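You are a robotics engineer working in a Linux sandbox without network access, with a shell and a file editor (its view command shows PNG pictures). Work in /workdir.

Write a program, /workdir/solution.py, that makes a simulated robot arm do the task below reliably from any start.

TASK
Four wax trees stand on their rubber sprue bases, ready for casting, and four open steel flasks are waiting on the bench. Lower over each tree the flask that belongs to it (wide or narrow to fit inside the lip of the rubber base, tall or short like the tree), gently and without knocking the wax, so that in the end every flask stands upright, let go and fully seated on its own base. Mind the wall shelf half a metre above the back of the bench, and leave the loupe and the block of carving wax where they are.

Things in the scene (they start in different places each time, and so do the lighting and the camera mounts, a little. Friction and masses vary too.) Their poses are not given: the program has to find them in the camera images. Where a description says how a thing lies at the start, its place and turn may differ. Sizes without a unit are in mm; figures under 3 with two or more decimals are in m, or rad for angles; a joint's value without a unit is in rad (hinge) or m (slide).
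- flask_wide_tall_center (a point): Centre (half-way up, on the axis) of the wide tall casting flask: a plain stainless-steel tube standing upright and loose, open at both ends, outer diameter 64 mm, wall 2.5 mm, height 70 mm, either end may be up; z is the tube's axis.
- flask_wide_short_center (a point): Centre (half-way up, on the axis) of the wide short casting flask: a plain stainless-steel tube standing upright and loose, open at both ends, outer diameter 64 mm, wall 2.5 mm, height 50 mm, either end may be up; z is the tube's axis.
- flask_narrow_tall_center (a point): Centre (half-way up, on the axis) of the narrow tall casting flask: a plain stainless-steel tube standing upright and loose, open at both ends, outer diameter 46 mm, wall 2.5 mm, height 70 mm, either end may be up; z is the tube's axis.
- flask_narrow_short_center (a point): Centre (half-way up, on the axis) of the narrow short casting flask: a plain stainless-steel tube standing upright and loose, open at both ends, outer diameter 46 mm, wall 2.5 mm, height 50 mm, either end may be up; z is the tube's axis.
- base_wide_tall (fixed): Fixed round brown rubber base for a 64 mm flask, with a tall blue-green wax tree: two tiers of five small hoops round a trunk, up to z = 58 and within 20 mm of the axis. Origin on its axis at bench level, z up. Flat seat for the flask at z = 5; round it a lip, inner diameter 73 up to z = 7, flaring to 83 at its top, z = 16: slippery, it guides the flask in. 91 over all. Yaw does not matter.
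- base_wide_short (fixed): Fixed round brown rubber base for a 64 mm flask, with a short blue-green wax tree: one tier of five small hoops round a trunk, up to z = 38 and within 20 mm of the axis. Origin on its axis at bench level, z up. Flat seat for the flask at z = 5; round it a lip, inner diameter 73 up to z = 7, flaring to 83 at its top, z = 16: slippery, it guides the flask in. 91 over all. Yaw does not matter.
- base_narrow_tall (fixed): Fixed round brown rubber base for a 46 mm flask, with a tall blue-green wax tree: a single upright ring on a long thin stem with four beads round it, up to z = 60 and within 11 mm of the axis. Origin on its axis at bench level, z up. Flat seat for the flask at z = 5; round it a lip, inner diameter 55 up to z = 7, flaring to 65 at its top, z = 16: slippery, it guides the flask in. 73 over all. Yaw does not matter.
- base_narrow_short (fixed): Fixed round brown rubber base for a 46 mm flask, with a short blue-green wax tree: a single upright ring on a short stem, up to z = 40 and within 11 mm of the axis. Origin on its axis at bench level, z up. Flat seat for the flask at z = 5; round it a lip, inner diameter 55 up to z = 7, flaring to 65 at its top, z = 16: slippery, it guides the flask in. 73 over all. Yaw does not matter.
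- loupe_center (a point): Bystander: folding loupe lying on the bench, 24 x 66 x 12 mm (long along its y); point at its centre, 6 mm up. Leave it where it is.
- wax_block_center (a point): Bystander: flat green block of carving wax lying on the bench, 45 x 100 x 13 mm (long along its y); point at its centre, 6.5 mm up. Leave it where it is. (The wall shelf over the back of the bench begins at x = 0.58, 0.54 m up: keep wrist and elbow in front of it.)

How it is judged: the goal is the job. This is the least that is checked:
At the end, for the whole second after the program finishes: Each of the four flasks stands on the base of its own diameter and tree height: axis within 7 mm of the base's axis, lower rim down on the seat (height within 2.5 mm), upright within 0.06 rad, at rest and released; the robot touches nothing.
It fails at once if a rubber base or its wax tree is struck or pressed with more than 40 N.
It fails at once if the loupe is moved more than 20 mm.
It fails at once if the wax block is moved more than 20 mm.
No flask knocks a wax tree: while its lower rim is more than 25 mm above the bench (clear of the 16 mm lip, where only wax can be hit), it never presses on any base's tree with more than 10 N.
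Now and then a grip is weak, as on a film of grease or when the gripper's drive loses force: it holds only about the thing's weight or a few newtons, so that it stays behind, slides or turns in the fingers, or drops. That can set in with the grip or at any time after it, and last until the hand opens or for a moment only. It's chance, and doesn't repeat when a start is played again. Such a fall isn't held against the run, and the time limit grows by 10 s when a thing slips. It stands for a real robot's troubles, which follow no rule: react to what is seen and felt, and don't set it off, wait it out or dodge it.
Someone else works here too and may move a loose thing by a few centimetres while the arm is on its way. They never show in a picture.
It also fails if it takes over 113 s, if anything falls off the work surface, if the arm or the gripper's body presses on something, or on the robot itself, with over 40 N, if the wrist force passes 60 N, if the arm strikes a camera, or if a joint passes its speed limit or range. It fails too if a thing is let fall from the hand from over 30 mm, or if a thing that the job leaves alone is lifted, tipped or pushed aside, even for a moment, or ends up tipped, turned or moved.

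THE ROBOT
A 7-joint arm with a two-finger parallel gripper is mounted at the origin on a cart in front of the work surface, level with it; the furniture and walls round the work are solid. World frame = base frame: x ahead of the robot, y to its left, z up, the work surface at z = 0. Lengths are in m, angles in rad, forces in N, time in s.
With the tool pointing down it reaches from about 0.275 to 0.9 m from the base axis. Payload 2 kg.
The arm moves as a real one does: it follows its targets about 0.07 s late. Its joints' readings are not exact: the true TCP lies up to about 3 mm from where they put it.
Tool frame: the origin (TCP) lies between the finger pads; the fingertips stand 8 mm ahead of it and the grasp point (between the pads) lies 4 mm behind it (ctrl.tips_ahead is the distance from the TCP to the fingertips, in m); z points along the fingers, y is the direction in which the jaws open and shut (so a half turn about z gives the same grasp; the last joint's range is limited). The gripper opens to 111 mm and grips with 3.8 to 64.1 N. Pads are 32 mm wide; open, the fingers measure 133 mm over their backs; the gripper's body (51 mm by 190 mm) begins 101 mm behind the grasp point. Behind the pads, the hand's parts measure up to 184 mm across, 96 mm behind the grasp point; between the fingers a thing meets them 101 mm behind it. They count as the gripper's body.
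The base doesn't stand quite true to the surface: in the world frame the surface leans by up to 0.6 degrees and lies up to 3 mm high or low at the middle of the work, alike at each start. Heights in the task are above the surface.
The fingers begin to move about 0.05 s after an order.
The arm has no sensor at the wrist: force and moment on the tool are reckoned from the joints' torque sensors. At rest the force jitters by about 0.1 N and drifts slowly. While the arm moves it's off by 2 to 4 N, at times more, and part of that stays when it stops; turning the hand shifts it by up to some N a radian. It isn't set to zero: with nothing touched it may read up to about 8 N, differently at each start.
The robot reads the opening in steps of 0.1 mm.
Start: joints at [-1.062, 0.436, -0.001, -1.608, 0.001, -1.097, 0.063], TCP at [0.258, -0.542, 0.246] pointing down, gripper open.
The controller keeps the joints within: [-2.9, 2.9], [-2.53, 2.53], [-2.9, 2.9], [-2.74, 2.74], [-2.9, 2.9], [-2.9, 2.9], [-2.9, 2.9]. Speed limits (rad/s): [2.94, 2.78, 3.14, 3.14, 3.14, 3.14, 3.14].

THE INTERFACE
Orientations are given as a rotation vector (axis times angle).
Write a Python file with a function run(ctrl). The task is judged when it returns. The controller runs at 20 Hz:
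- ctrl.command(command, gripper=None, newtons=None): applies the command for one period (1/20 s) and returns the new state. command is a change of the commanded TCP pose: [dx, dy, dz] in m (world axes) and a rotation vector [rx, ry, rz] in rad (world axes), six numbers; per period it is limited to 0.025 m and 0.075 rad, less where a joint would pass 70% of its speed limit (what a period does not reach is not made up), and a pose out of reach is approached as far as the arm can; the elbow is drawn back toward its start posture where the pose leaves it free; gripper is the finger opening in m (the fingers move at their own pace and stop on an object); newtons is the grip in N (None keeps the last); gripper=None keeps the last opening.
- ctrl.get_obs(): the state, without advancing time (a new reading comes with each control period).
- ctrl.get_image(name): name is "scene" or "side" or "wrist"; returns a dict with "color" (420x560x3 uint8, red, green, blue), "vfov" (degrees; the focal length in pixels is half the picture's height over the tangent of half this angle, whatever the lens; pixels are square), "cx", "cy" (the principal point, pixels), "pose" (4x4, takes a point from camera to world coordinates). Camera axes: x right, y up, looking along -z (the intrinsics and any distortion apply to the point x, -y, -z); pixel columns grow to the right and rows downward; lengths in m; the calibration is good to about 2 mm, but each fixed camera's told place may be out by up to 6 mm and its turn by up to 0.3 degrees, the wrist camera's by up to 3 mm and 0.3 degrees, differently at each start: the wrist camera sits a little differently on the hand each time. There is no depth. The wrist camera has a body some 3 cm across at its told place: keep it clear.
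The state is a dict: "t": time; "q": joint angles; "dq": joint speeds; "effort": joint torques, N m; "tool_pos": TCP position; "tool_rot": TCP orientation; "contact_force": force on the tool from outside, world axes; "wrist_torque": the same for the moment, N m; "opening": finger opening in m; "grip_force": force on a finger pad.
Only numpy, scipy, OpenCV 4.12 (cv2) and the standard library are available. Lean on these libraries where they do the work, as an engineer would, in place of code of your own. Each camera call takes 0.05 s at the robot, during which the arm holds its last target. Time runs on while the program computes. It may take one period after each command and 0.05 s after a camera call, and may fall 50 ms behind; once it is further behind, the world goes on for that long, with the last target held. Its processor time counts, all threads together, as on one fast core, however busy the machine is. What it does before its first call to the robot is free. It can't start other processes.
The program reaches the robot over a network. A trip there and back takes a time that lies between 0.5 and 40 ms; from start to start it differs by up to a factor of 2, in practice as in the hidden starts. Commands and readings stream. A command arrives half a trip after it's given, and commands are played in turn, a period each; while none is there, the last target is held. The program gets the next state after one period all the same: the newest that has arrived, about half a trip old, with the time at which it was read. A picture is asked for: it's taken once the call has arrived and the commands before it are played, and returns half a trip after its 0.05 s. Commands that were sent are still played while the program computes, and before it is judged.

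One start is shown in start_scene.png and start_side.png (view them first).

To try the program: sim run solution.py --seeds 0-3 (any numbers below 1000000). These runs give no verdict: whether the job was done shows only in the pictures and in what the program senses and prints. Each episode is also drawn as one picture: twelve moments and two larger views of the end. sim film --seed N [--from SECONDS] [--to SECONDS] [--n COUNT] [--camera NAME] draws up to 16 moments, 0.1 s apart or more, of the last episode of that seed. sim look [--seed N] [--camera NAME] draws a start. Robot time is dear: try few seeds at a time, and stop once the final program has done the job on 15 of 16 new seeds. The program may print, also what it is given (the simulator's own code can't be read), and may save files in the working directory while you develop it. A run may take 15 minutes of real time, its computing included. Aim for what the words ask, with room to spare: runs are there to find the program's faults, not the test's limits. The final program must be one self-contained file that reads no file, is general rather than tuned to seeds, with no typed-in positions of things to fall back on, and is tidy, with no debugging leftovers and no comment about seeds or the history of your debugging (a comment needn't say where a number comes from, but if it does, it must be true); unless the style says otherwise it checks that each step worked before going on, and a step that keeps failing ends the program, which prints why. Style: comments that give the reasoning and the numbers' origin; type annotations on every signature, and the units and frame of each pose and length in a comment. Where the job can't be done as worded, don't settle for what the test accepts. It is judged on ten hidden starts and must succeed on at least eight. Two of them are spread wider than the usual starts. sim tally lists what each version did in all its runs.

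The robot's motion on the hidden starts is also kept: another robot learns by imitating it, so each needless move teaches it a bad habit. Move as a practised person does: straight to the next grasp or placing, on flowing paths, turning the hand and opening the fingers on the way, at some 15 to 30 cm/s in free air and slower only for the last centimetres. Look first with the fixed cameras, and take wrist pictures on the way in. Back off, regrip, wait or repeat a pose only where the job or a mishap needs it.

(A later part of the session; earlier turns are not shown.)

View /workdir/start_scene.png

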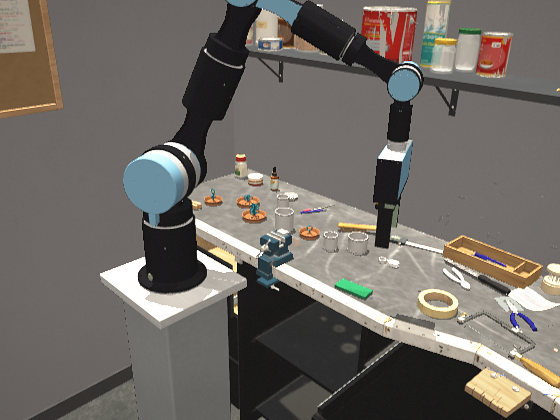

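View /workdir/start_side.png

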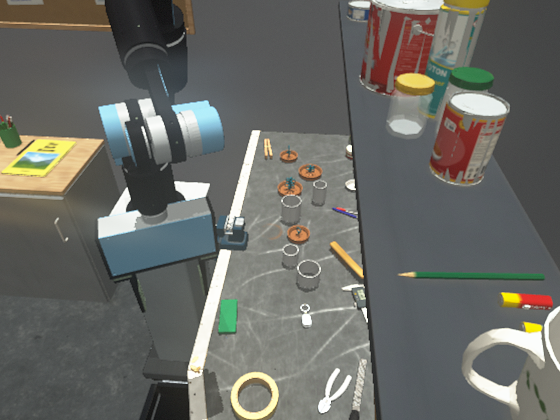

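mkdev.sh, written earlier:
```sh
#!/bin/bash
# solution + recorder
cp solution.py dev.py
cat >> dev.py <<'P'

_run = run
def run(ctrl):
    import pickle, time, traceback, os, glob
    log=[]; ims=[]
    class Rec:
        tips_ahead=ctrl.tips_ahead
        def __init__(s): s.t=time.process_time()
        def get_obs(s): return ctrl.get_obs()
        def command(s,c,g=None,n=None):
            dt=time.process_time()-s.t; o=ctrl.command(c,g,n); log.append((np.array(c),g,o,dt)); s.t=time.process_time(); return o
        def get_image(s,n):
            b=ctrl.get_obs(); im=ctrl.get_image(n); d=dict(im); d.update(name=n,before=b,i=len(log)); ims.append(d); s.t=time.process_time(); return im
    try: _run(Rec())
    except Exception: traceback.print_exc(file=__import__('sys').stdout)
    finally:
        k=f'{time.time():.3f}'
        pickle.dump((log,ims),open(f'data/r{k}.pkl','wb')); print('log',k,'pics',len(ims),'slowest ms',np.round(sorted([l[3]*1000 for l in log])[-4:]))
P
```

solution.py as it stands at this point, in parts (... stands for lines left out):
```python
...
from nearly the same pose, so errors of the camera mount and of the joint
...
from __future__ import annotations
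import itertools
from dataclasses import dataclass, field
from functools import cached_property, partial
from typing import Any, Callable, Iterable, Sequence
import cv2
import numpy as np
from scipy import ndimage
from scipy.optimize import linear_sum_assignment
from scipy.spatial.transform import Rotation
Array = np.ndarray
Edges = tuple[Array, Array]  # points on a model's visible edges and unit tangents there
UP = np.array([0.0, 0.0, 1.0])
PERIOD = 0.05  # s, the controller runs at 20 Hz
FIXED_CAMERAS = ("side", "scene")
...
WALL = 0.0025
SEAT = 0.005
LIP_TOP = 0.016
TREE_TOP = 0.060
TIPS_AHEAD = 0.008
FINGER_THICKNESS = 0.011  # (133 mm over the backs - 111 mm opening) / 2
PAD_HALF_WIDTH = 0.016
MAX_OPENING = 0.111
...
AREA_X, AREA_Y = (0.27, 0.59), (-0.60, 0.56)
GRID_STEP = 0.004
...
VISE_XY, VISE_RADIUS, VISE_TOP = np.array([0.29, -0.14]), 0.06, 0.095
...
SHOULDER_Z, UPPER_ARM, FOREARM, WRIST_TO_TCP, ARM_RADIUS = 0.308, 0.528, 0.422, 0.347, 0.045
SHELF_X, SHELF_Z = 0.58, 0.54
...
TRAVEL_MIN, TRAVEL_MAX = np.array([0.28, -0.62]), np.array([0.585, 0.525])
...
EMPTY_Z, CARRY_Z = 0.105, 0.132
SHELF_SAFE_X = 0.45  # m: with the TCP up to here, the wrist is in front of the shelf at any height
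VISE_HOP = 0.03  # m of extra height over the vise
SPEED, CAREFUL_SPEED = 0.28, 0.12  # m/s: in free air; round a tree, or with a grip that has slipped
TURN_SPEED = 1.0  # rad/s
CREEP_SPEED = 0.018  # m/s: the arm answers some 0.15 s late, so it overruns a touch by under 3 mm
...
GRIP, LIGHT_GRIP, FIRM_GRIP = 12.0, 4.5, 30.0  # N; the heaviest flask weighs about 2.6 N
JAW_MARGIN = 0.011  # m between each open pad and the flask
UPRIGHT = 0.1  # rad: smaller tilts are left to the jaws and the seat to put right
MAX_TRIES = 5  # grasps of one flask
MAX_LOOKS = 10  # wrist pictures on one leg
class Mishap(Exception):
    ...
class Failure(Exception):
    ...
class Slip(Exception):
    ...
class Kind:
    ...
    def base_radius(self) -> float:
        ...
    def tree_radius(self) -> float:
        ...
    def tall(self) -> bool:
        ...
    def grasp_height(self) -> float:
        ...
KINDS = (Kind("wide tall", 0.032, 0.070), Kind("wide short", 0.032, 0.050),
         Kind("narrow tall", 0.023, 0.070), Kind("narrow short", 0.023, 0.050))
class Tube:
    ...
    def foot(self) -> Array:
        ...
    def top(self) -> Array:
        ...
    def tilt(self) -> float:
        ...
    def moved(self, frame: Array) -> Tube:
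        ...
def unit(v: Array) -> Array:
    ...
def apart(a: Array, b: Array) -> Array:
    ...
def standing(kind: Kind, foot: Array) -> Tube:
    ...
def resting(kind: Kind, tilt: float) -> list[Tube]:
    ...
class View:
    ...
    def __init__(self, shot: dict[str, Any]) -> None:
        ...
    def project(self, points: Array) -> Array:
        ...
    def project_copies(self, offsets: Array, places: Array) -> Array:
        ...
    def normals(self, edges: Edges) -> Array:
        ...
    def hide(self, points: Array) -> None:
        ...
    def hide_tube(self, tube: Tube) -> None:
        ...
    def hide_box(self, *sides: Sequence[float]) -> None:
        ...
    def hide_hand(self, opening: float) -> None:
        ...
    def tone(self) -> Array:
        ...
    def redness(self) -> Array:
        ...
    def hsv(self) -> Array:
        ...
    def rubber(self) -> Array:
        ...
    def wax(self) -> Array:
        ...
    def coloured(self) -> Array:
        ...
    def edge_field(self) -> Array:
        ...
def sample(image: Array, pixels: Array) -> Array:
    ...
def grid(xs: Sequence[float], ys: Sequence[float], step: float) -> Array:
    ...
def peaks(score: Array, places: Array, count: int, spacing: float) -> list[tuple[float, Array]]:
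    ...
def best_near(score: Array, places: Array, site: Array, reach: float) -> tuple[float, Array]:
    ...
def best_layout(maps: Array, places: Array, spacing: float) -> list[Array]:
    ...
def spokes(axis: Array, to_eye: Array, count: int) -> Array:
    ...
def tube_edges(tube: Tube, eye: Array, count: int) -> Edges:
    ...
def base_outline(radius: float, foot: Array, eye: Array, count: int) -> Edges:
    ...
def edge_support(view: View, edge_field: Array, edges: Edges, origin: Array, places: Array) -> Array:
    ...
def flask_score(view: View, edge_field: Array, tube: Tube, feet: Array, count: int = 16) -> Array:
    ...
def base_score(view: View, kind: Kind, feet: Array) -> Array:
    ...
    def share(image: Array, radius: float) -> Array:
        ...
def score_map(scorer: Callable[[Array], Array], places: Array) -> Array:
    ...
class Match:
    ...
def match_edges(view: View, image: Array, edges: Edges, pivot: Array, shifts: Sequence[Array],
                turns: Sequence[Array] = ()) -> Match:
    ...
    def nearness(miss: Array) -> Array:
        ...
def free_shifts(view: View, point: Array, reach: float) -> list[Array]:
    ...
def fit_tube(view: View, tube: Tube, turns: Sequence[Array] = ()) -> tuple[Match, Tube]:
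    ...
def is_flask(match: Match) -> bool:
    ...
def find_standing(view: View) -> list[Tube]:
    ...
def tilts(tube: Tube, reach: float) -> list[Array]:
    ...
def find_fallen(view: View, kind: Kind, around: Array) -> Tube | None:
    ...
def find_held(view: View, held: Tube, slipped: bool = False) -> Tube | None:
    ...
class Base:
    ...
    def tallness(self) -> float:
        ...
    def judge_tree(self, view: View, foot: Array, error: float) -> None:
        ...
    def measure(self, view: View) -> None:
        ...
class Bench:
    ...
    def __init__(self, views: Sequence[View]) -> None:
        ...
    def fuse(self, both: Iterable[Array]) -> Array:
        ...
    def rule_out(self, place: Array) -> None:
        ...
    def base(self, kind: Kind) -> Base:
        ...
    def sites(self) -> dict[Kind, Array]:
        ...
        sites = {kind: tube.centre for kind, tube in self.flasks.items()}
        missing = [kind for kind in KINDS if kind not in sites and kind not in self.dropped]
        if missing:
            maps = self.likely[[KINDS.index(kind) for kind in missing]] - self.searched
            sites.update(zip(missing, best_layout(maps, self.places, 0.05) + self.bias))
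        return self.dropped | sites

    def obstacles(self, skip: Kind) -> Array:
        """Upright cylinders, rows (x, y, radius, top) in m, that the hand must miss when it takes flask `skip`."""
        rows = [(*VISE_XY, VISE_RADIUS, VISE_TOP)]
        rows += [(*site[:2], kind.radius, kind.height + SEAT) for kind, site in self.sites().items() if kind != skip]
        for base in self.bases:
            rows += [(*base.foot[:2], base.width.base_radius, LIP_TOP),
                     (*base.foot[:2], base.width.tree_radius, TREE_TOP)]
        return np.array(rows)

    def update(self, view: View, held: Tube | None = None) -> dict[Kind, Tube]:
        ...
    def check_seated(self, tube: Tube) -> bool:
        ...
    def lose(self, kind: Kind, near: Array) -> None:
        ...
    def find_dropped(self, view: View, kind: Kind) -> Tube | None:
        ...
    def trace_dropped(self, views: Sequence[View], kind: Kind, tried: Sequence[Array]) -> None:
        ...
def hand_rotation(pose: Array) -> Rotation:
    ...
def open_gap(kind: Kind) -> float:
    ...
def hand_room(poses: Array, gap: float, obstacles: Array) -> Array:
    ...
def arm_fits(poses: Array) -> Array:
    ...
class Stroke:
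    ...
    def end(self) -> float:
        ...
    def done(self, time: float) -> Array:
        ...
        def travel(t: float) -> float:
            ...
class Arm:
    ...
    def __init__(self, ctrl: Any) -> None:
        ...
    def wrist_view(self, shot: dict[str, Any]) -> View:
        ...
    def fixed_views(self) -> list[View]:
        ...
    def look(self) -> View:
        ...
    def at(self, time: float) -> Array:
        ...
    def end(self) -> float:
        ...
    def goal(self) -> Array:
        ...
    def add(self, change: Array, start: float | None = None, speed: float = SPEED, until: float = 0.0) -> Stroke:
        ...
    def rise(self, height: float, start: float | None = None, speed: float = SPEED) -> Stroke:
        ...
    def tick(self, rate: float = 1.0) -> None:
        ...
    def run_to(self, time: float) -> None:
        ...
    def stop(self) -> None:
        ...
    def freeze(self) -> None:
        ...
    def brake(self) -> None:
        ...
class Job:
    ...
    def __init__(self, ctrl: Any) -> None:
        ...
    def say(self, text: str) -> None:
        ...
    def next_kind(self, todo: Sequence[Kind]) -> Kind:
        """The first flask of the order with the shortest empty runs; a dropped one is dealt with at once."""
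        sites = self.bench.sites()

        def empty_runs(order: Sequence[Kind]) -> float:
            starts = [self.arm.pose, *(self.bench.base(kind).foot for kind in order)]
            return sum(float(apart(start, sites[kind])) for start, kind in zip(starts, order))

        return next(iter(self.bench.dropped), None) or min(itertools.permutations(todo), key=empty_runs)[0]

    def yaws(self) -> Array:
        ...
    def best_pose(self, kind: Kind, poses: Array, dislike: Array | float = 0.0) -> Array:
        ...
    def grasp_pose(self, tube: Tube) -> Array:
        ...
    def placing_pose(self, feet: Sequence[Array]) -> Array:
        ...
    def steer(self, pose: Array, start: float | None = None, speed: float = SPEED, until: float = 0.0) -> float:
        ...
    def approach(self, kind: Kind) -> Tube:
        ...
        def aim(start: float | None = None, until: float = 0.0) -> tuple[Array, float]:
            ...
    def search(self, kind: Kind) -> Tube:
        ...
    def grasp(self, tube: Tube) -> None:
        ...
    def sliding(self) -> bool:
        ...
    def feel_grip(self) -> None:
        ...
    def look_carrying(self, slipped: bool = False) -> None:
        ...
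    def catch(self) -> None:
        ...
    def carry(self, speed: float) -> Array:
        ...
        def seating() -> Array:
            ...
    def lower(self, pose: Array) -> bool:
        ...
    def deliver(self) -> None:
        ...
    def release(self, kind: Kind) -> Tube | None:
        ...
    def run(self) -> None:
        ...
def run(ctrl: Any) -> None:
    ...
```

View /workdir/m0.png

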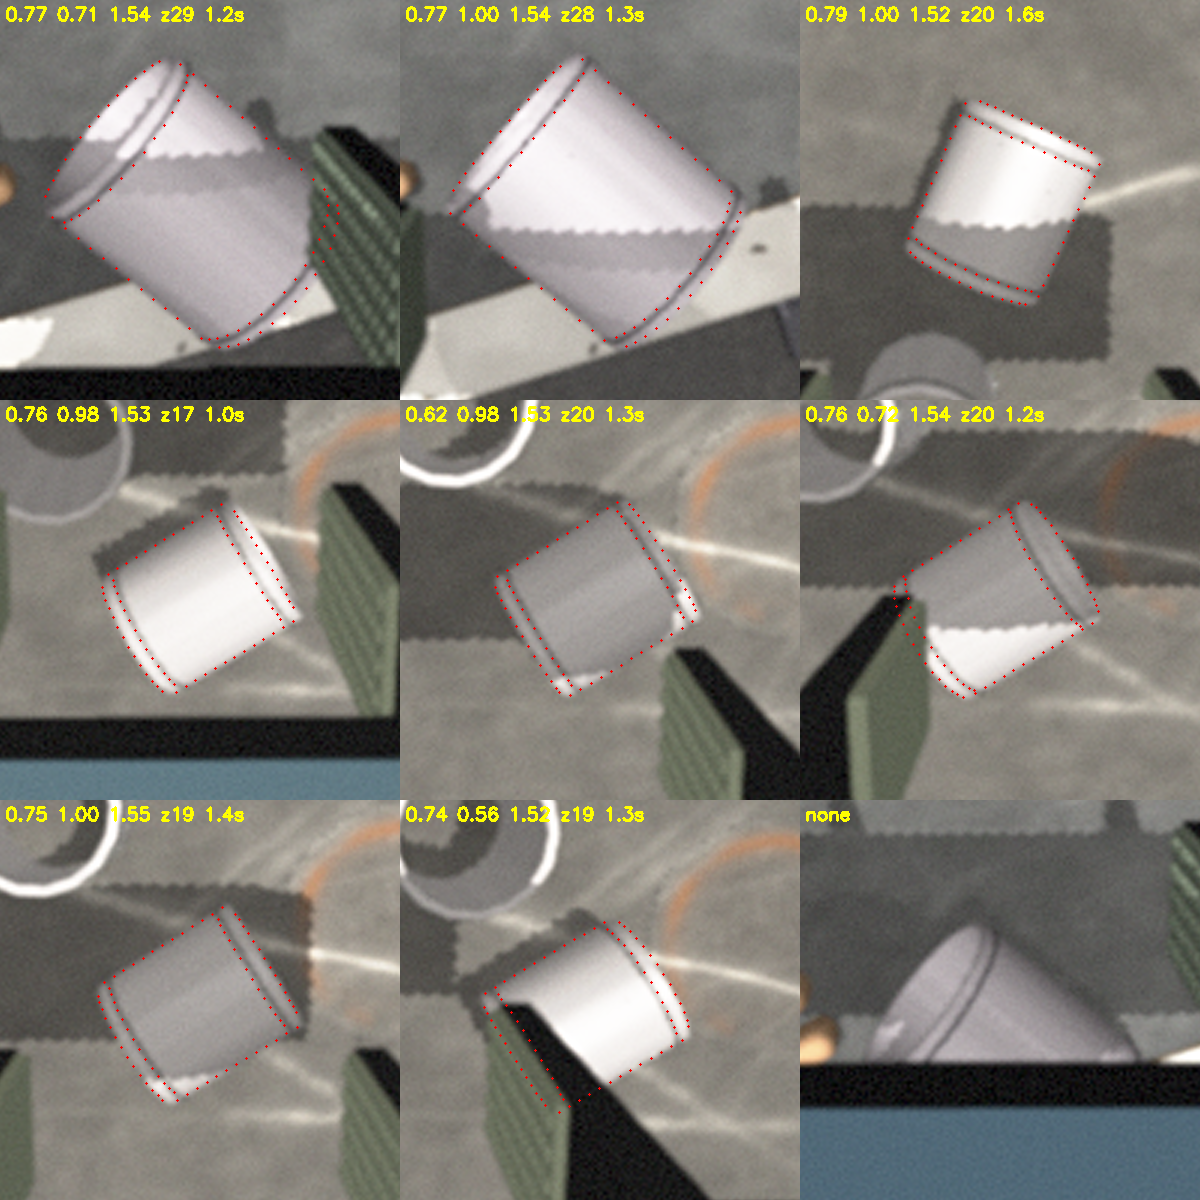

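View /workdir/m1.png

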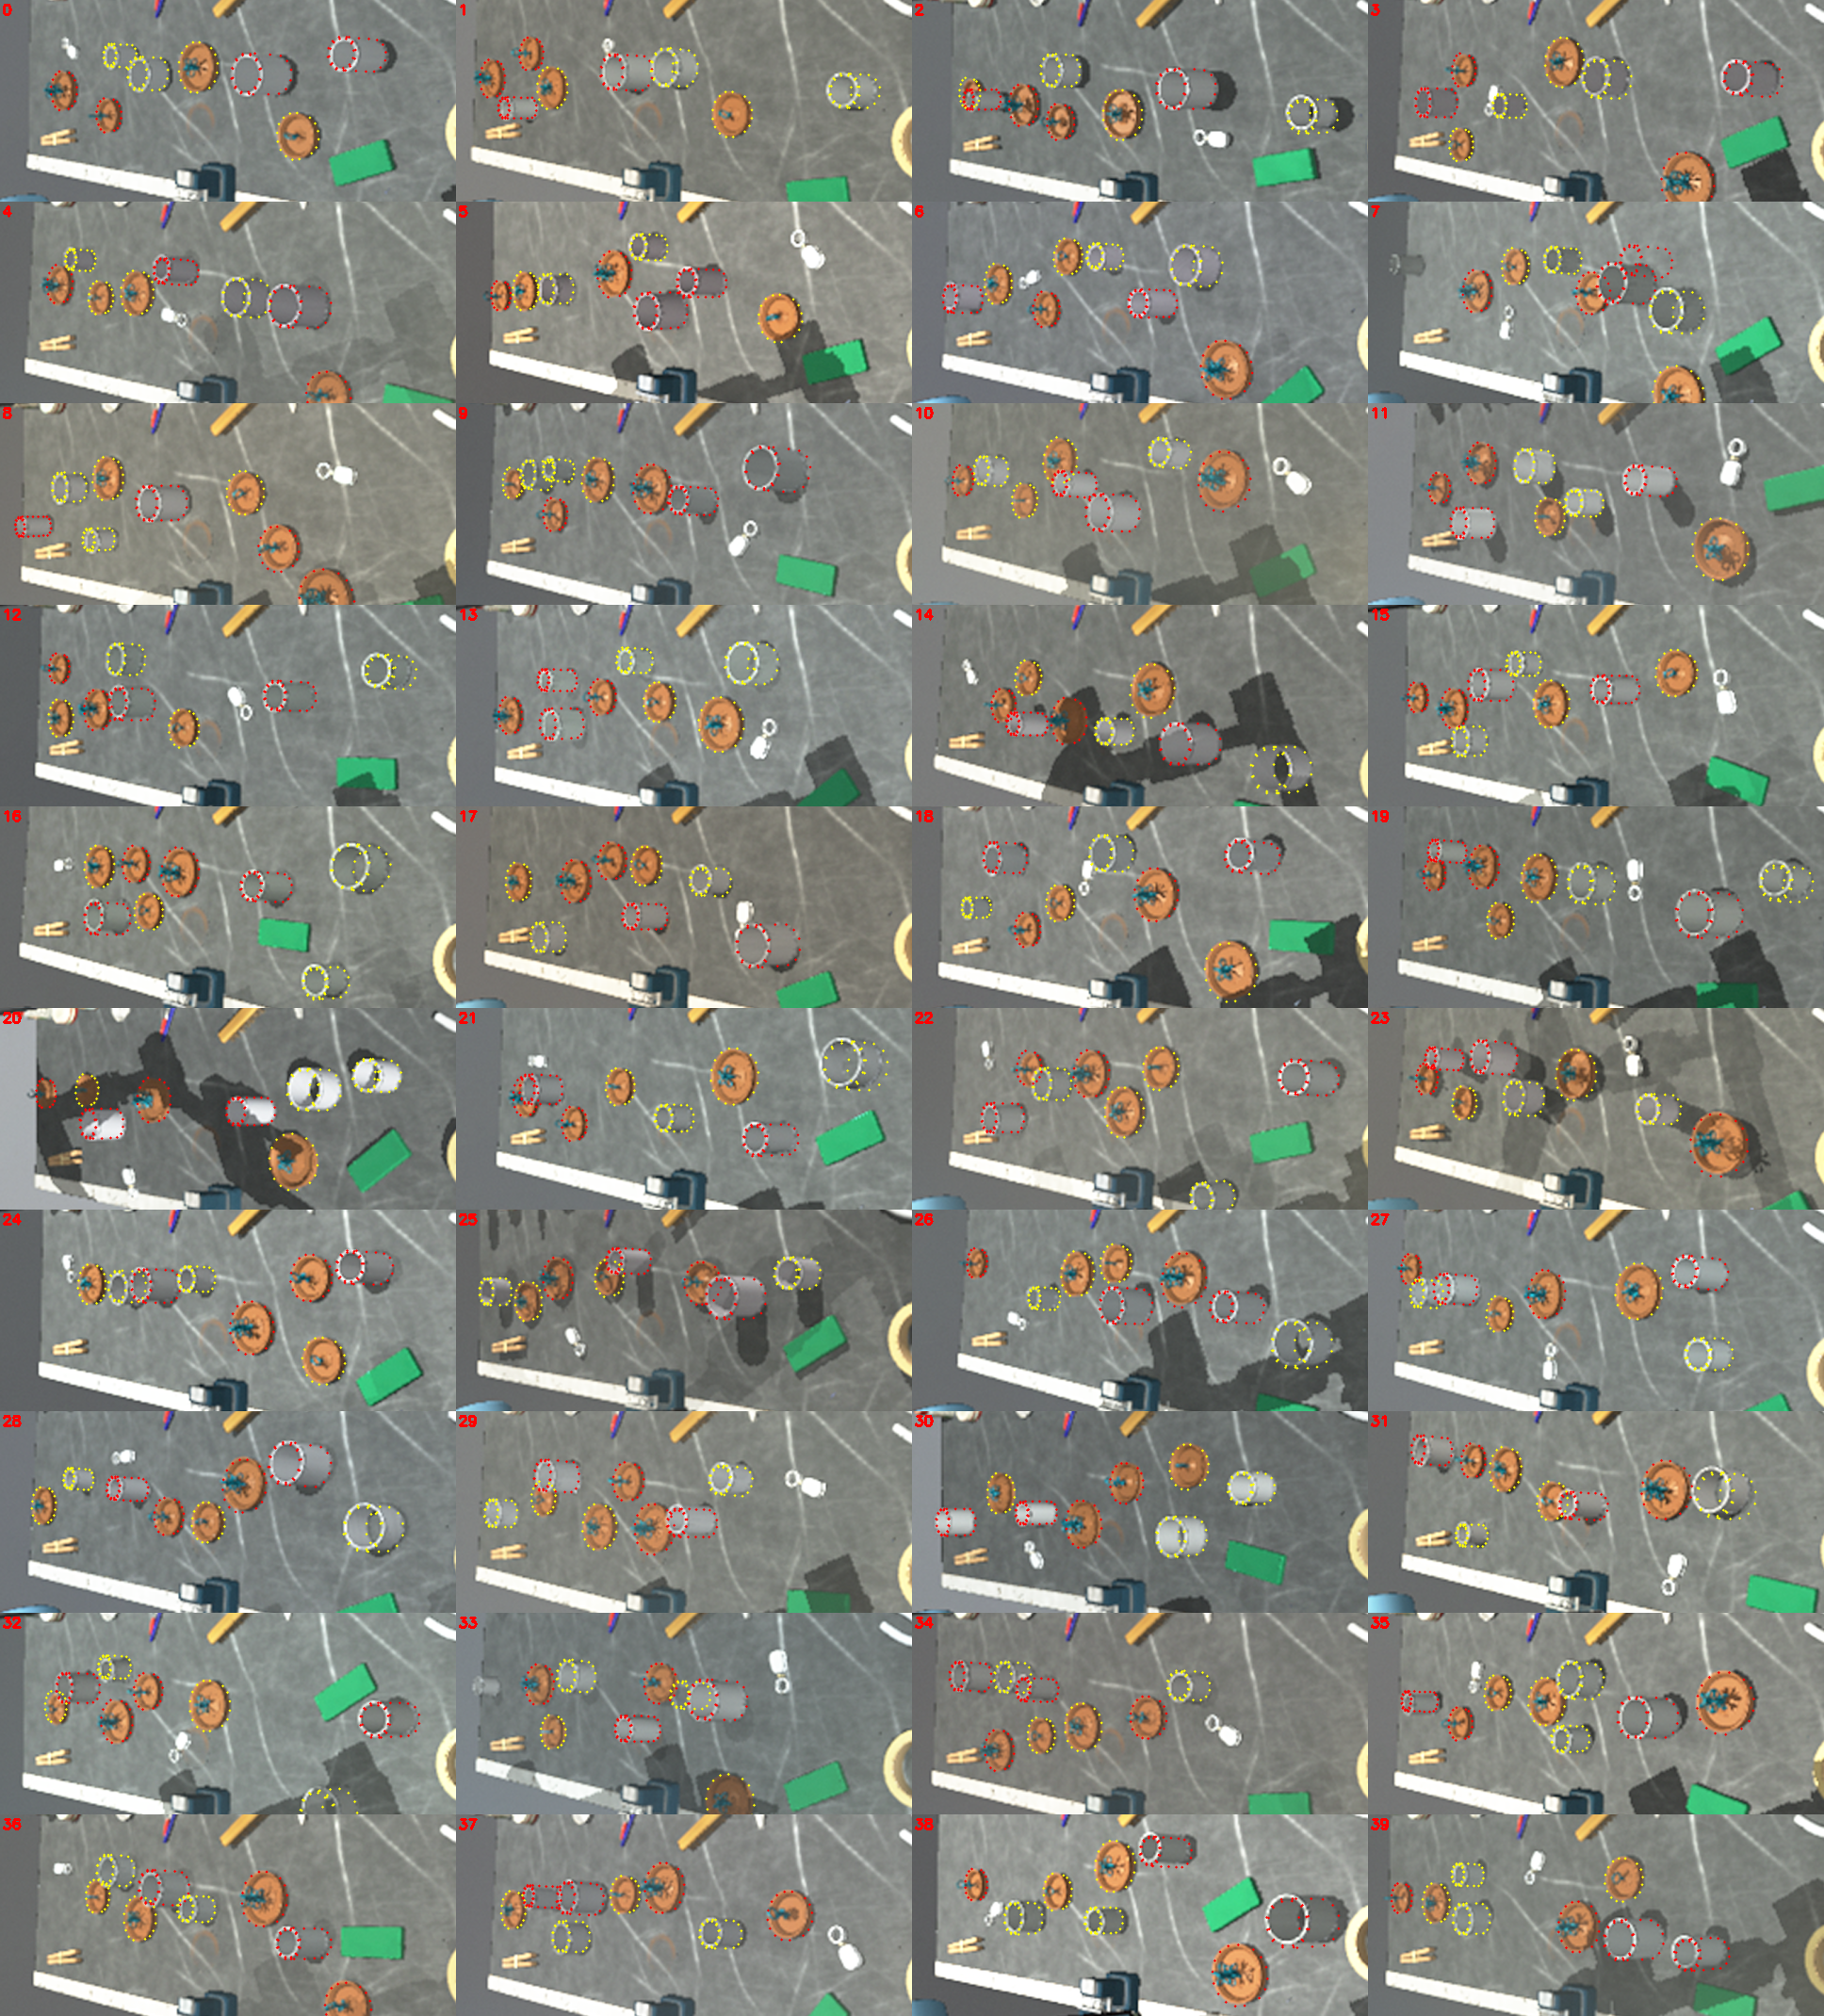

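```bash
cd /workdir; python3 - <<'E'
s=open('solution.py').read()
def rep(a,b):
    global s
    assert s.count(a)==1,(s.count(a),a)
    s=s.replace(a,b)
rep('''    def obstacles(self''','''    def doubtful(self, kind: Kind, site: Array) -> bool:
        """Whether `site` (m) is only a poor guess; good ones score 0.45 and more."""
        score = self.likely[KINDS.index(kind)].flat[apart(self.places + self.bias, site).argmin()]
        return kind not in self.flasks and score < 0.42

    def obstacles(self''')
rep('''        """The first flask of the order with the shortest empty runs; a dropped one is dealt with at once."""
        sites = self.bench.sites()
''','''        """The first flask of the order with the shortest empty runs. A dropped one is dealt with at once;
        one whose place is doubtful waits, as the wrist camera may come across it meanwhile."""
        sites = self.bench.sites()
        todo = [kind for kind in todo if not self.bench.doubtful(kind, sites[kind])] or todo
''')
open('solution.py','w').write(s)
E
./mkdev.sh 0; sim run dev.py --seeds 11,15,20,25 2>&1 | grep -v "drawn"
```

```bash
cd /workdir; ./mkdev.sh 2; sim run dev.py --seeds 6,8-10 2>&1 | grep -v "drawn\|DBG  held"
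```

```text
seed 11: ran (28.67 s, 0.27 s of it while the program computed)
  peaks (forces smoothed over 0.04 s; joint_speed as a share of its limit): {'wrist_N': 8.52, 'joint_speed': 0.21}
  printed:
      3.9 s  DBG holding narrow short [-0.2  0.6 34.9] [ 0.002 -0.    -1.   ] 0.0464 pose [ 0.453 -0.11   0.032 -0.3    0.   ]
      5.0 s  DBG  held True [-0.2  0.5 34.9] [ 0.002 -0.    -1.   ] base [422.    1.7  -4.2]
      5.3 s  DBG  held True [-0.1  0.5 34.9] [ 0.002 -0.    -1.   ] base [419.    3.4  -3.4]
      6.8 s  DBG  touch at 0.5 [-0.2  1.4  9.8] maxpush 1.0
      6.9 s  DBG  released 0.72 [ 1.1 -0.4  7.1] 0.002
      6.9 s  the narrow short flask is seated
      9.4 s  DBG holding wide short [ 0.4  0.5 34.6] [ 0.001 -0.001 -1.   ] 0.0628 pose [ 0.512  0.04   0.033 -0.3    0.   ]
     11.8 s  DBG  held True [ 0.6  0.4 34.6] [ 0.001 -0.001 -1.   ] base [ 398.3 -395.3   -5.1]
     13.3 s  DBG  touch at 2.1 [-1.   1.4 11.2] maxpush 1.2
     13.4 s  DBG  released 0.73 [ 0.8 -0.8  8.1] 0.004
     13.4 s  the wide short flask is seated
     16.1 s  DBG holding narrow tall [-0.2  0.2 41.5] [ 0.001  0.    -1.   ] 0.0455 pose [ 0.495 -0.268  0.038 -0.3    0.   ]
     18.5 s  DBG  held True [-0.3  0.2 41.5] [ 0.001  0.    -1.   ] base [4.573e+02 4.210e+02 4.000e-01]
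     19.3 s  DBG  held True [-0.2  0.3 41.5] [ 0.001  0.    -1.   ] base [458.3 417.6   2.8]
     21.0 s  DBG  touch at -5.1 [-1.7  0.3 11.6] maxpush 1.3
     21.1 s  DBG  released 0.66 [ 0.8 -0.8  2.2] 0.004
     21.1 s  the narrow tall flask is seated
     23.9 s  DBG holding wide tall [ 0.   0.6 41.8] [ 0.001 -0.001 -1.   ] 0.0627 pose [ 0.388  0.222  0.04  -0.3    0.   ]
     25.1 s  DBG  held True [ 0.2  0.5 41.8] [ 0.001 -0.001 -1.   ] base [519.7 244.8  -1.1]
     26.5 s  DBG  touch at -0.3 [-0.3  0.5 10.8] maxpush 1.4
     26.7 s  DBG  released 0.70 [ 0.7 -0.3  6.2] 0.003
     26.7 s  the wide tall flask is seated
    log 1799216759.734 pics 26 slowest ms [ 44.  47.  54. 297.]
seed 15: ran (32.59 s, 0.27 s of it while the program computed)
  peaks (forces smoothed over 0.04 s; joint_speed as a share of its limit): {'wrist_N': 8.81, 'joint_speed': 0.22}
  printed:
      3.6 s  DBG holding narrow tall [ 0.  -3.1 41.8] [ 0.002 -0.    -1.   ] 0.0449 pose [ 0.495 -0.213  0.041 -0.3    0.   ]
      4.1 s  the narrow tall flask is slipping
      4.3 s  the narrow tall flask has left the fingers
      6.0 s  DBG search at [ 0.455 -0.213  0.132 -0.3    0.   ]: (array([ 0.497, -0.21 ,  0.035]), array([ 0.  , -0.01,  1.  ]))
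      7.5 s  DBG holding narrow tall [-0.  -3.8 41.5] [ 0.007  0.011 -1.   ] 0.0448 pose [ 0.497 -0.21   0.041 -0.3    0.   ]
     10.0 s  DBG  held True [-0.1 -3.8 41.5] [ 0.007  0.011 -1.   ] base [454.  495.9   2.6]
     10.8 s  DBG  held True [-0.  -3.8 41.5] [ 0.007  0.011 -1.   ] base [456.4 488.7   3.2]
     12.4 s  DBG  touch at -2.8 [-1.2  0.7 12.4] maxpush 1.1
     12.5 s  DBG  released 0.75 [ 1.1 -1.3  4.6] 0.010
     12.5 s  the narrow tall flask is seated
     15.8 s  DBG holding wide tall [ 0.9 -3.5 39.3] [-0.004 -0.001 -1.   ] 0.0634 pose [ 0.498  0.14   0.043 -0.3    0.   ]
     17.2 s  DBG  held True [ 0.9 -3.5 39.3] [-0.004 -0.001 -1.   ] base [437.6 321.6   2.4]
     18.6 s  DBG  touch at 1.4 [-0.5  0.7  8.3] maxpush 1.6
     18.7 s  DBG  released 0.73 [-0.1  0.2  5.5] 0.008
     18.7 s  the wide tall flask is seated
     21.1 s  DBG holding wide short [-0.1 -3.2 34.8] [ 0.001 -0.002 -1.   ] 0.0647 pose [ 0.375  0.234  0.036 -0.3    0.   ]
     22.8 s  DBG  held True [-0.1 -3.3 34.8] [ 0.001 -0.002 -1.   ] base [ 4.647e+02 -1.710e+01  4.000e-01]
     24.3 s  DBG  touch at 0.8 [-1.1  0.8 11.8] maxpush 1.3
     24.4 s  DBG  released 0.73 [ 0.7 -0.4  6.5] 0.012
     24.4 s  the wide short flask is seated
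     26.8 s  DBG holding narrow short [ 0.1 -3.3 34.8] [ 0.001 -0.001 -1.   ] 0.0464 pose [ 0.541  0.044  0.036 -0.3    0.   ]
     28.9 s  DBG  held True [ 0.1 -3.3 34.8] [ 0.001 -0.001 -1.   ] base [ 526.5 -321.     0. ]
     30.4 s  DBG  touch at 0.0 [ 0.3  1.3 11. ] maxpush 1.3
     30.5 s  DBG  released 0.79 [ 0.7 -0.7  6.5] 0.011
     30.5 s  the narrow short flask is seated
    log 1799216799.675 pics 28 slowest ms [ 46.  48.  48. 299.]
seed 20: ran (30.52 s, 0.28 s of it while the program computed)
  peaks (forces smoothed over 0.04 s; joint_speed as a share of its limit): {'wrist_N': 8.04, 'joint_speed': 0.22}; upsets: ['flask_wide_tall was moved 26 mm at 10.9 s']
  printed:
      2.8 s  DBG holding wide short [ 0.3 -0.7 34.4] [ 0.001  0.    -1.   ] 0.0644 pose [ 0.509 -0.347  0.035 -0.3    0.   ]
      3.0 s  the wide short flask is slipping
      3.2 s  DBG  held True [ 1.2 -0.5 34.4] [ 0.001  0.    -1.   ] base [ 394. -296.    0.]
      3.9 s  DBG  touch at -7.7 [-0.8 -0.6  0.2] maxpush 1.6
      4.0 s  DBG  released 0.71 [116.7 -52.3   1. ] 0.010
      4.6 s  DBG holding wide short [-1.1 -0.9 35.1] [ 0.003  0.01  -1.   ] 0.0623 pose [ 0.511 -0.348  0.035 -0.3    0.   ]
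      5.0 s  DBG  held True [-1.1 -0.8 35.1] [ 0.003  0.01  -1.   ] base [ 394. -296.    0.]
      5.8 s  DBG  held True [-1.1 -0.8 35.1] [ 0.003  0.01  -1.   ] base [ 3.917e+02 -2.940e+02  2.000e-01]
      7.3 s  DBG  touch at -0.3 [ 0.6  1.  10.3] maxpush 1.6
      7.5 s  DBG  released 0.71 [ 0.6 -1.   5.8] 0.011
      7.5 s  the wide short flask is seated
      9.5 s  DBG holding narrow tall [-0.  -0.6 41.5] [ 0.001 -0.001 -1.   ] 0.0464 pose [ 0.471 -0.223  0.041 -0.3    0.   ]
     11.4 s  DBG  held True [ 0.1 -0.4 41.5] [ 0.001 -0.001 -1.   ] base [500.7 313.3   3.8]
     12.2 s  DBG  held True [ 0.2 -0.4 41.5] [ 0.001 -0.001 -1.   ] base [501.9 312.7   3.6]
     13.8 s  DBG  touch at -3.4 [-0.7  0.2 11.2] maxpush 1.3
     13.9 s  DBG  released 0.70 [ 0.7 -0.6  3.8] 0.006
     13.9 s  the narrow tall flask is seated
     16.0 s  DBG holding wide tall [ 1.1 -0.6 41.7] [ 0.001 -0.001 -1.   ] 0.0648 pose [ 0.407  0.224  0.041 -0.3    0.   ]
     17.4 s  DBG  held True [ 1.2 -0.3 41.7] [ 0.001 -0.001 -1.   ] base [483.4  73.3  -0.6]
     18.8 s  DBG  touch at 0.6 [-1.   0.2 12.3] maxpush 1.5
     18.9 s  DBG  released 0.58 [ 0.8 -0.3  6.8] 0.007
     18.9 s  the wide tall flask is seated
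     22.5 s  DBG holding narrow short [-0.9 -0.7 34.3] [ 0.001  0.    -1.   ] 0.0464 pose [ 0.527 -0.459  0.033 -0.3    0.   ]
     26.7 s  DBG  held True [-0.8 -0.7 34.3] [ 0.001  0.    -1.   ] base [491.  499.3   3.9]
     28.3 s  DBG  touch at -4.1 [-0.4 -0.9  8.5] maxpush 1.3
     28.5 s  DBG  released 0.73 [ 1.1 -1.2  3.4] 0.007
     28.5 s  the narrow short flask is seated
    log 1799216740.801 pics 24 slowest ms [ 44.  48.  49. 330.]
seed 25: ran (30.61 s, 0.29 s of it while the program computed)
  peaks (forces smoothed over 0.04 s; joint_speed as a share of its limit): {'wrist_N': 7.46, 'joint_speed': 0.2}
  printed:
      2.8 s  DBG holding narrow short [-0.9 -2.7 34.5] [ 0.001  0.    -1.   ] 0.0456 pose [ 0.508 -0.421  0.032 -0.3    0.   ]
      4.5 s  DBG  held True [-0.8 -2.6 34.5] [ 0.001  0.    -1.   ] base [501.1  39.1   0.7]
      5.3 s  DBG  held True [-0.9 -2.6 34.5] [ 0.001  0.    -1.   ] base [ 5.028e+02  3.780e+01 -4.000e-01]
      6.8 s  DBG  touch at -1.2 [-0.8  1.1  9.8] maxpush 1.0
      7.0 s  DBG  released 0.67 [ 0.9 -0.7  5.2] 0.008
      7.0 s  the narrow short flask is seated
      8.9 s  DBG holding narrow tall [-0.8 -2.5 41.4] [ 0.001 -0.001 -1.   ] 0.0457 pose [ 0.53  -0.054  0.04  -0.3    0.   ]
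     10.3 s  DBG  held True [-0.6 -2.4 41.4] [ 0.001 -0.001 -1.   ] base [ 494.1 -215.1   -3.2]
     11.7 s  DBG  touch at 1.2 [-0.2  0.1  9.9] maxpush 1.0
     11.8 s  DBG  released 0.76 [ 1.  -0.9  7.8] 0.013
     11.8 s  the narrow tall flask is seated
     13.7 s  DBG holding wide tall [-1.2 -2.8 41.5] [ 0.001 -0.    -1.   ] 0.0634 pose [ 0.472 -0.311  0.04  -0.3    0.   ]
     16.3 s  DBG  held True [-1.2 -2.5 41.5] [ 0.001 -0.    -1.   ] base [499.  208.8   0.8]
     17.8 s  DBG  touch at -1.8 [-0.2  0.2 11.6] maxpush 1.4
     18.0 s  DBG  released 0.72 [ 0.8 -0.6  4.9] 0.008
     18.0 s  the wide tall flask is seated
     20.5 s  DBG holding wide short [-0.1 -2.6 34.5] [ 0.001 -0.    -1.   ] 0.0647 pose [ 0.464  0.441  0.035 -0.3    0.   ]
     20.7 s  the wide short flask is slipping
     20.9 s  DBG  held True [ 0.7 -2.6 34.5] [ 0.001 -0.    -1.   ] base [445.7 326.2  -0.6]
     21.1 s  DBG  touch at 1.4 [ 0.1 -0.4  6.2] maxpush 0.4
     21.2 s  DBG  released 0.74 [ 20.  116.4   1.2] 0.006
     21.8 s  DBG holding wide short [-0.7 -2.8 33.9] [ 0.003  0.006 -1.   ] 0.0623 pose [ 0.466  0.443  0.035 -0.3    0.   ]
     22.2 s  the wide short flask is slipping
     22.4 s  the wide short flask has left the fingers
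     24.2 s  DBG search at [ 0.424  0.441  0.132 -0.3    0.   ]: (array([0.465, 0.442, 0.026]), array([-0.01,  0.01,  1.  ]))
     25.8 s  DBG holding wide short [ 0.5 -2.6 34.5] [-0.011 -0.003 -1.   ] 0.0623 pose [ 0.465  0.442  0.035 -0.3    0.   ]
     27.0 s  DBG  held True [ 0.7 -2.5 34.5] [-0.011 -0.003 -1.   ] base [445.  328.   -0.5]
     28.4 s  DBG  touch at 1.0 [-1.  -0.8  9.7] maxpush 1.6
     28.6 s  DBG  released 0.71 [0.  0.1 6.1] 0.007
     28.6 s  the wide short flask is seated
    log 1799216758.045 pics 25 slowest ms [ 43.  43.  44. 320.]
4 run
```

```text
seed 6: ran (50.39 s, 3.94 s of it while the program computed)
  peaks (forces smoothed over 0.04 s; joint_speed as a share of its limit): {'wrist_N': 7.82, 'joint_speed': 0.35}
  printed:
      3.1 s  DBG holding wide short [ 0.3  0.2 34.5] [ 0.001  0.    -1.   ] 0.0638 pose [ 0.518 -0.285  0.036 -0.3    0.   ]
    INJECT 4.98 [0.495 0.02  0.132]
      5.1 s  the wide short flask is slipping
      5.4 s  the wide short flask has left the fingers
      6.8 s  DBG search at [ 0.45   0.089  0.132 -0.3    0.   ]: (array([0.483, 0.035, 0.034]), array([-0.26, -0.13,  0.96]))
      9.6 s  DBG search at [ 0.443  0.035  0.132 -0.3    0.   ]: (array([0.482, 0.035, 0.035]), array([-0.26, -0.14,  0.95]))
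     14.7 s  DBG holding wide short [10.   0.2 32.8] [-0.296 -0.    -0.955] 0.0634 pose [ 0.48   0.034  0.043  0.489 -0.   ]
     18.7 s  DBG  touch at -1.1 [ 0.6 -0.   4.9] maxpush 2.1
     18.8 s  DBG  released 0.62 [  49.  -593.3   -3.2] 0.012
     22.2 s  DBG holding wide short [-0.5  0.2 34.5] [ 0.001  0.    -1.   ] 0.0639 pose [ 0.519 -0.284  0.036  0.3    0.   ]
    INJECT 24.36 [0.484 0.117 0.133]
     24.5 s  the wide short flask is slipping
     24.8 s  the wide short flask has left the fingers
     26.2 s  DBG search at [0.44  0.187 0.132 0.3   0.   ]: (array([0.485, 0.184, 0.027]), array([ 0.  , -0.01,  1.  ]))
     27.7 s  DBG holding wide short [-0.2 -0.3 34.6] [-0.002  0.012 -1.   ] 0.0645 pose [0.485 0.184 0.036 0.3   0.   ]
     30.2 s  DBG  touch at 2.4 [ 0.  -0.   2.7] maxpush 1.6
     30.4 s  DBG  released 0.80 [ 1.3 -0.5  5.2] 0.007
     30.4 s  the wide short flask is seated
     32.3 s  DBG holding wide tall [ 0.4  0.4 41.4] [ 0.001  0.    -1.   ] 0.0648 pose [0.439 0.417 0.044 0.3   0.   ]
     37.1 s  DBG  touch at 1.8 [-0.3  1.2 10.9] maxpush 1.4
     37.3 s  DBG  released 0.76 [ 0.8 -0.7  7.8] 0.007
     37.3 s  the wide tall flask is seated
     39.5 s  DBG holding narrow tall [-0.5  0.3 42. ] [ 0.003  0.001 -1.   ] 0.0448 pose [ 0.454 -0.206  0.042  0.3    0.   ]
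     42.9 s  DBG  touch at 0.1 [-0.4  0.6 10.1] maxpush 1.3
     43.0 s  DBG  released 0.75 [1.1 0.1 7. ] 0.007
     43.0 s  the narrow tall flask is seated
     45.5 s  DBG holding narrow short [-0.6  0.3 34.8] [ 0.001  0.    -1.   ] 0.0462 pose [ 0.53  -0.069  0.035  0.3    0.   ]
     48.2 s  DBG  touch at -0.4 [-0.7  0.8  9.7] maxpush 1.5
     48.3 s  DBG  released 0.79 [ 0.9 -0.4  6.5] 0.005
     48.3 s  the narrow short flask is seated
    log 1799216923.552 pics 28 slowest ms [  60.  300. 1601. 1863.]
seed 8: ran (27.84 s, 14.16 s of it while the program computed)
  peaks (forces smoothed over 0.04 s; joint_speed as a share of its limit): {'wrist_N': 3.47, 'joint_speed': 0.22}; upsets: ['flask_wide_tall was moved 16 mm at 2.3 s']
  printed:
      4.9 s  DBG holding wide short [ 0.5 -1.4 34.6] [ 0.001 -0.    -1.   ] 0.0632 pose [ 0.485  0.313  0.034 -0.3    0.   ]
    INJECT 5.78 [0.492 0.288 0.135]
      5.9 s  the wide short flask is slipping
      6.2 s  the wide short flask has left the fingers
      7.6 s  DBG search at [ 0.465  0.221  0.132 -0.3    0.   ]: (array([0.476, 0.323, 0.035]), array([-0.73, -0.68,  0.06]))
     10.4 s  DBG search at [ 0.436  0.323  0.132 -0.3    0.   ]: (array([0.479, 0.321, 0.032]), array([-0.74, -0.67,  0.04]))
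     10.4 s  there is no room for the hand at the wide short flask
     12.9 s  DBG search at [ 0.436  0.323  0.132 -0.3    0.   ]: (array([0.477, 0.319, 0.034]), array([-0.73, -0.67,  0.14]))
     15.1 s  DBG search at [ 0.437  0.319  0.132 -0.3    0.   ]: (array([0.479, 0.321, 0.032]), array([-0.75, -0.66,  0.03]))
     15.1 s  there is no room for the hand at the wide short flask
     17.6 s  DBG search at [ 0.437  0.319  0.132 -0.3    0.   ]: (array([0.479, 0.321, 0.036]), array([-0.75, -0.66,  0.03]))
     19.8 s  DBG search at [ 0.439  0.321  0.132 -0.3    0.   ]: (array([0.48 , 0.323, 0.032]), array([0.75, 0.65, 0.1 ]))
     19.8 s  there is no room for the hand at the wide short flask
     22.2 s  DBG search at [ 0.439  0.321  0.132 -0.3    0.   ]: (array([0.478, 0.321, 0.034]), array([-0.74, -0.67,  0.07]))
     24.3 s  DBG search at [ 0.438  0.321  0.132 -0.3    0.   ]: (array([0.478, 0.321, 0.033]), array([-0.74, -0.67,  0.06]))
     24.3 s  there is no room for the hand at the wide short flask
     26.5 s  giving up: the wide short flask is not seated after 5 tries
    log 1799216906.931 pics 14 slowest ms [1665. 1675. 1677. 1699.]
seed 9: ran (24.77 s, 12.94 s of it while the program computed)
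  peaks (forces smoothed over 0.04 s; joint_speed as a share of its limit): {'wrist_N': 4.45, 'joint_speed': 0.18}; upsets: ['flask_wide_tall was moved 22 mm at 1.3 s']
  printed:
      2.9 s  DBG holding wide tall [-0.7  0.8 41.2] [ 0. -0. -1.] 0.0636 pose [ 0.517 -0.379  0.042 -0.3    0.   ]
    INJECT 4.18 [ 0.51  -0.233  0.133]
      4.3 s  the wide tall flask is slipping
      4.6 s  the wide tall flask has left the fingers
      6.0 s  DBG search at [ 0.465 -0.168  0.132 -0.3    0.   ]: (array([ 0.544, -0.202,  0.037]), array([1.  , 0.06, 0.05]))
      8.5 s  DBG search at [ 0.504 -0.202  0.132 -0.3    0.   ]: (array([ 0.542, -0.202,  0.034]), array([-1.  , -0.07,  0.04]))
      8.5 s  there is no room for the hand at the wide tall flask
     10.9 s  DBG search at [ 0.504 -0.202  0.132 -0.3    0.   ]: (array([ 0.542, -0.202,  0.034]), array([-1.  , -0.07,  0.06]))
     12.8 s  DBG search at [ 0.502 -0.202  0.132 -0.3    0.   ]: (array([ 0.543, -0.202,  0.034]), array([-1.  , -0.07,  0.01]))
     12.8 s  there is no room for the hand at the wide tall flask
     15.0 s  DBG search at [ 0.502 -0.202  0.132 -0.3    0.   ]: (array([ 0.542, -0.202,  0.033]), array([-1.  , -0.07,  0.03]))
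     17.0 s  DBG search at [ 0.502 -0.202  0.132 -0.3    0.   ]: (array([ 0.542, -0.202,  0.034]), array([-1.  , -0.07,  0.05]))
     17.0 s  there is no room for the hand at the wide tall flask
     19.3 s  DBG search at [ 0.502 -0.202  0.132 -0.3    0.   ]: (array([ 0.542, -0.203,  0.034]), array([-1.  , -0.07,  0.04]))
     21.2 s  DBG search at [ 0.502 -0.203  0.132 -0.3    0.   ]: (array([ 0.542, -0.202,  0.033]), array([-1.  , -0.06,  0.03]))
     21.2 s  there is no room for the hand at the wide tall flask
     23.5 s  giving up: the wide tall flask is not seated after 5 tries
    log 1799216896.244 pics 14 slowest ms [1480. 1566. 1578. 1588.]
seed 10: ran (49.16 s, 3.75 s of it while the program computed)
  peaks (forces smoothed over 0.04 s; joint_speed as a share of its limit): {'wrist_N': 8.11, 'joint_speed': 0.74}
  printed:
      3.4 s  DBG holding wide tall [ 0.5 -2.5 41.7] [ 0.002 -0.    -1.   ] 0.0642 pose [ 0.432 -0.099  0.039 -0.3    0.   ]
    INJECT 4.17 [ 0.439 -0.109  0.132]
      4.3 s  the wide tall flask is slipping
      4.6 s  the wide tall flask has left the fingers
      6.0 s  DBG search at [ 0.415 -0.165  0.132 -0.3    0.   ]: (array([ 0.468, -0.131,  0.033]), array([-0.  , -0.01,  1.  ]))
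      7.6 s  DBG holding wide tall [ 0.6 -2.8 41.6] [-0.002  0.008 -1.   ] 0.0647 pose [ 0.468 -0.131  0.039 -0.3    0.   ]
    INJECT 8.68 [ 0.488 -0.228  0.134]
      8.8 s  the wide tall flask is slipping
      9.1 s  the wide tall flask has left the fingers
     10.5 s  DBG search at [ 0.46  -0.29   0.132 -0.3    0.   ]: (array([ 0.424, -0.188,  0.026]), array([-0.25,  0.97,  0.  ]))
     13.7 s  DBG search at [ 0.384 -0.188  0.132 -0.3    0.   ]: (array([ 0.426, -0.191,  0.031]), array([ 0.25, -0.97,  0.08]))
     19.4 s  DBG holding wide tall [-31.3  -2.6  26.6] [ 0.74   0.    -0.673] 0.0650 pose [ 0.428 -0.196  0.031 -1.319  0.747]
     23.8 s  DBG  touch at -0.3 [1.3 1.4 6.3] maxpush 2.2
     24.0 s  DBG  released 0.82 [-37.5 178.1   0.6] 0.010
     26.9 s  DBG holding wide tall [-1.6 -4.  37. ] [ 0.081  0.032 -0.996] 0.0647 pose [ 0.467 -0.129  0.039 -0.3    0.   ]
     29.5 s  DBG  touch at 0.1 [-0.5  1.6  8.1] maxpush 1.6
     29.6 s  DBG  released 0.75 [-3.3 -1.3  6.5] 0.009
     29.6 s  the wide tall flask is seated
     31.7 s  DBG holding narrow short [-0.3 -3.6 29.8] [ 0.08   0.032 -0.996] 0.0451 pose [ 0.541 -0.21   0.032 -0.3    0.   ]
     35.8 s  DBG  touch at -4.1 [-0.3 -0.7  5.1] maxpush 1.5
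     36.0 s  DBG  released 0.79 [-1.9 -1.8  3.9] 0.009
     36.0 s  the narrow short flask is seated
     38.1 s  DBG holding wide short [-0.1 -3.6 29.6] [ 0.08   0.032 -0.996] 0.0650 pose [ 0.486  0.322  0.033 -0.3    0.   ]
     40.9 s  DBG  touch at -0.3 [-2.2 -0.7 10.2] maxpush 1.2
     41.1 s  DBG  released 0.82 [-2.3 -1.1  5.6] 0.006
     41.1 s  the wide short flask is seated
     43.1 s  DBG holding narrow tall [-1.1 -3.8 36.9] [ 0.081  0.031 -0.996] 0.0464 pose [ 0.476  0.013  0.038 -0.3    0.   ]
     47.0 s  DBG  touch at -0.1 [ 0.5 -1.1  4.6] maxpush 3.3
     47.2 s  DBG  released 0.80 [-1.5 -1.8  6. ] 0.006
     47.2 s  the narrow tall flask is seated
    log 1799216918.856 pics 32 slowest ms [  80.  290. 1563. 1738.]
4 run
```

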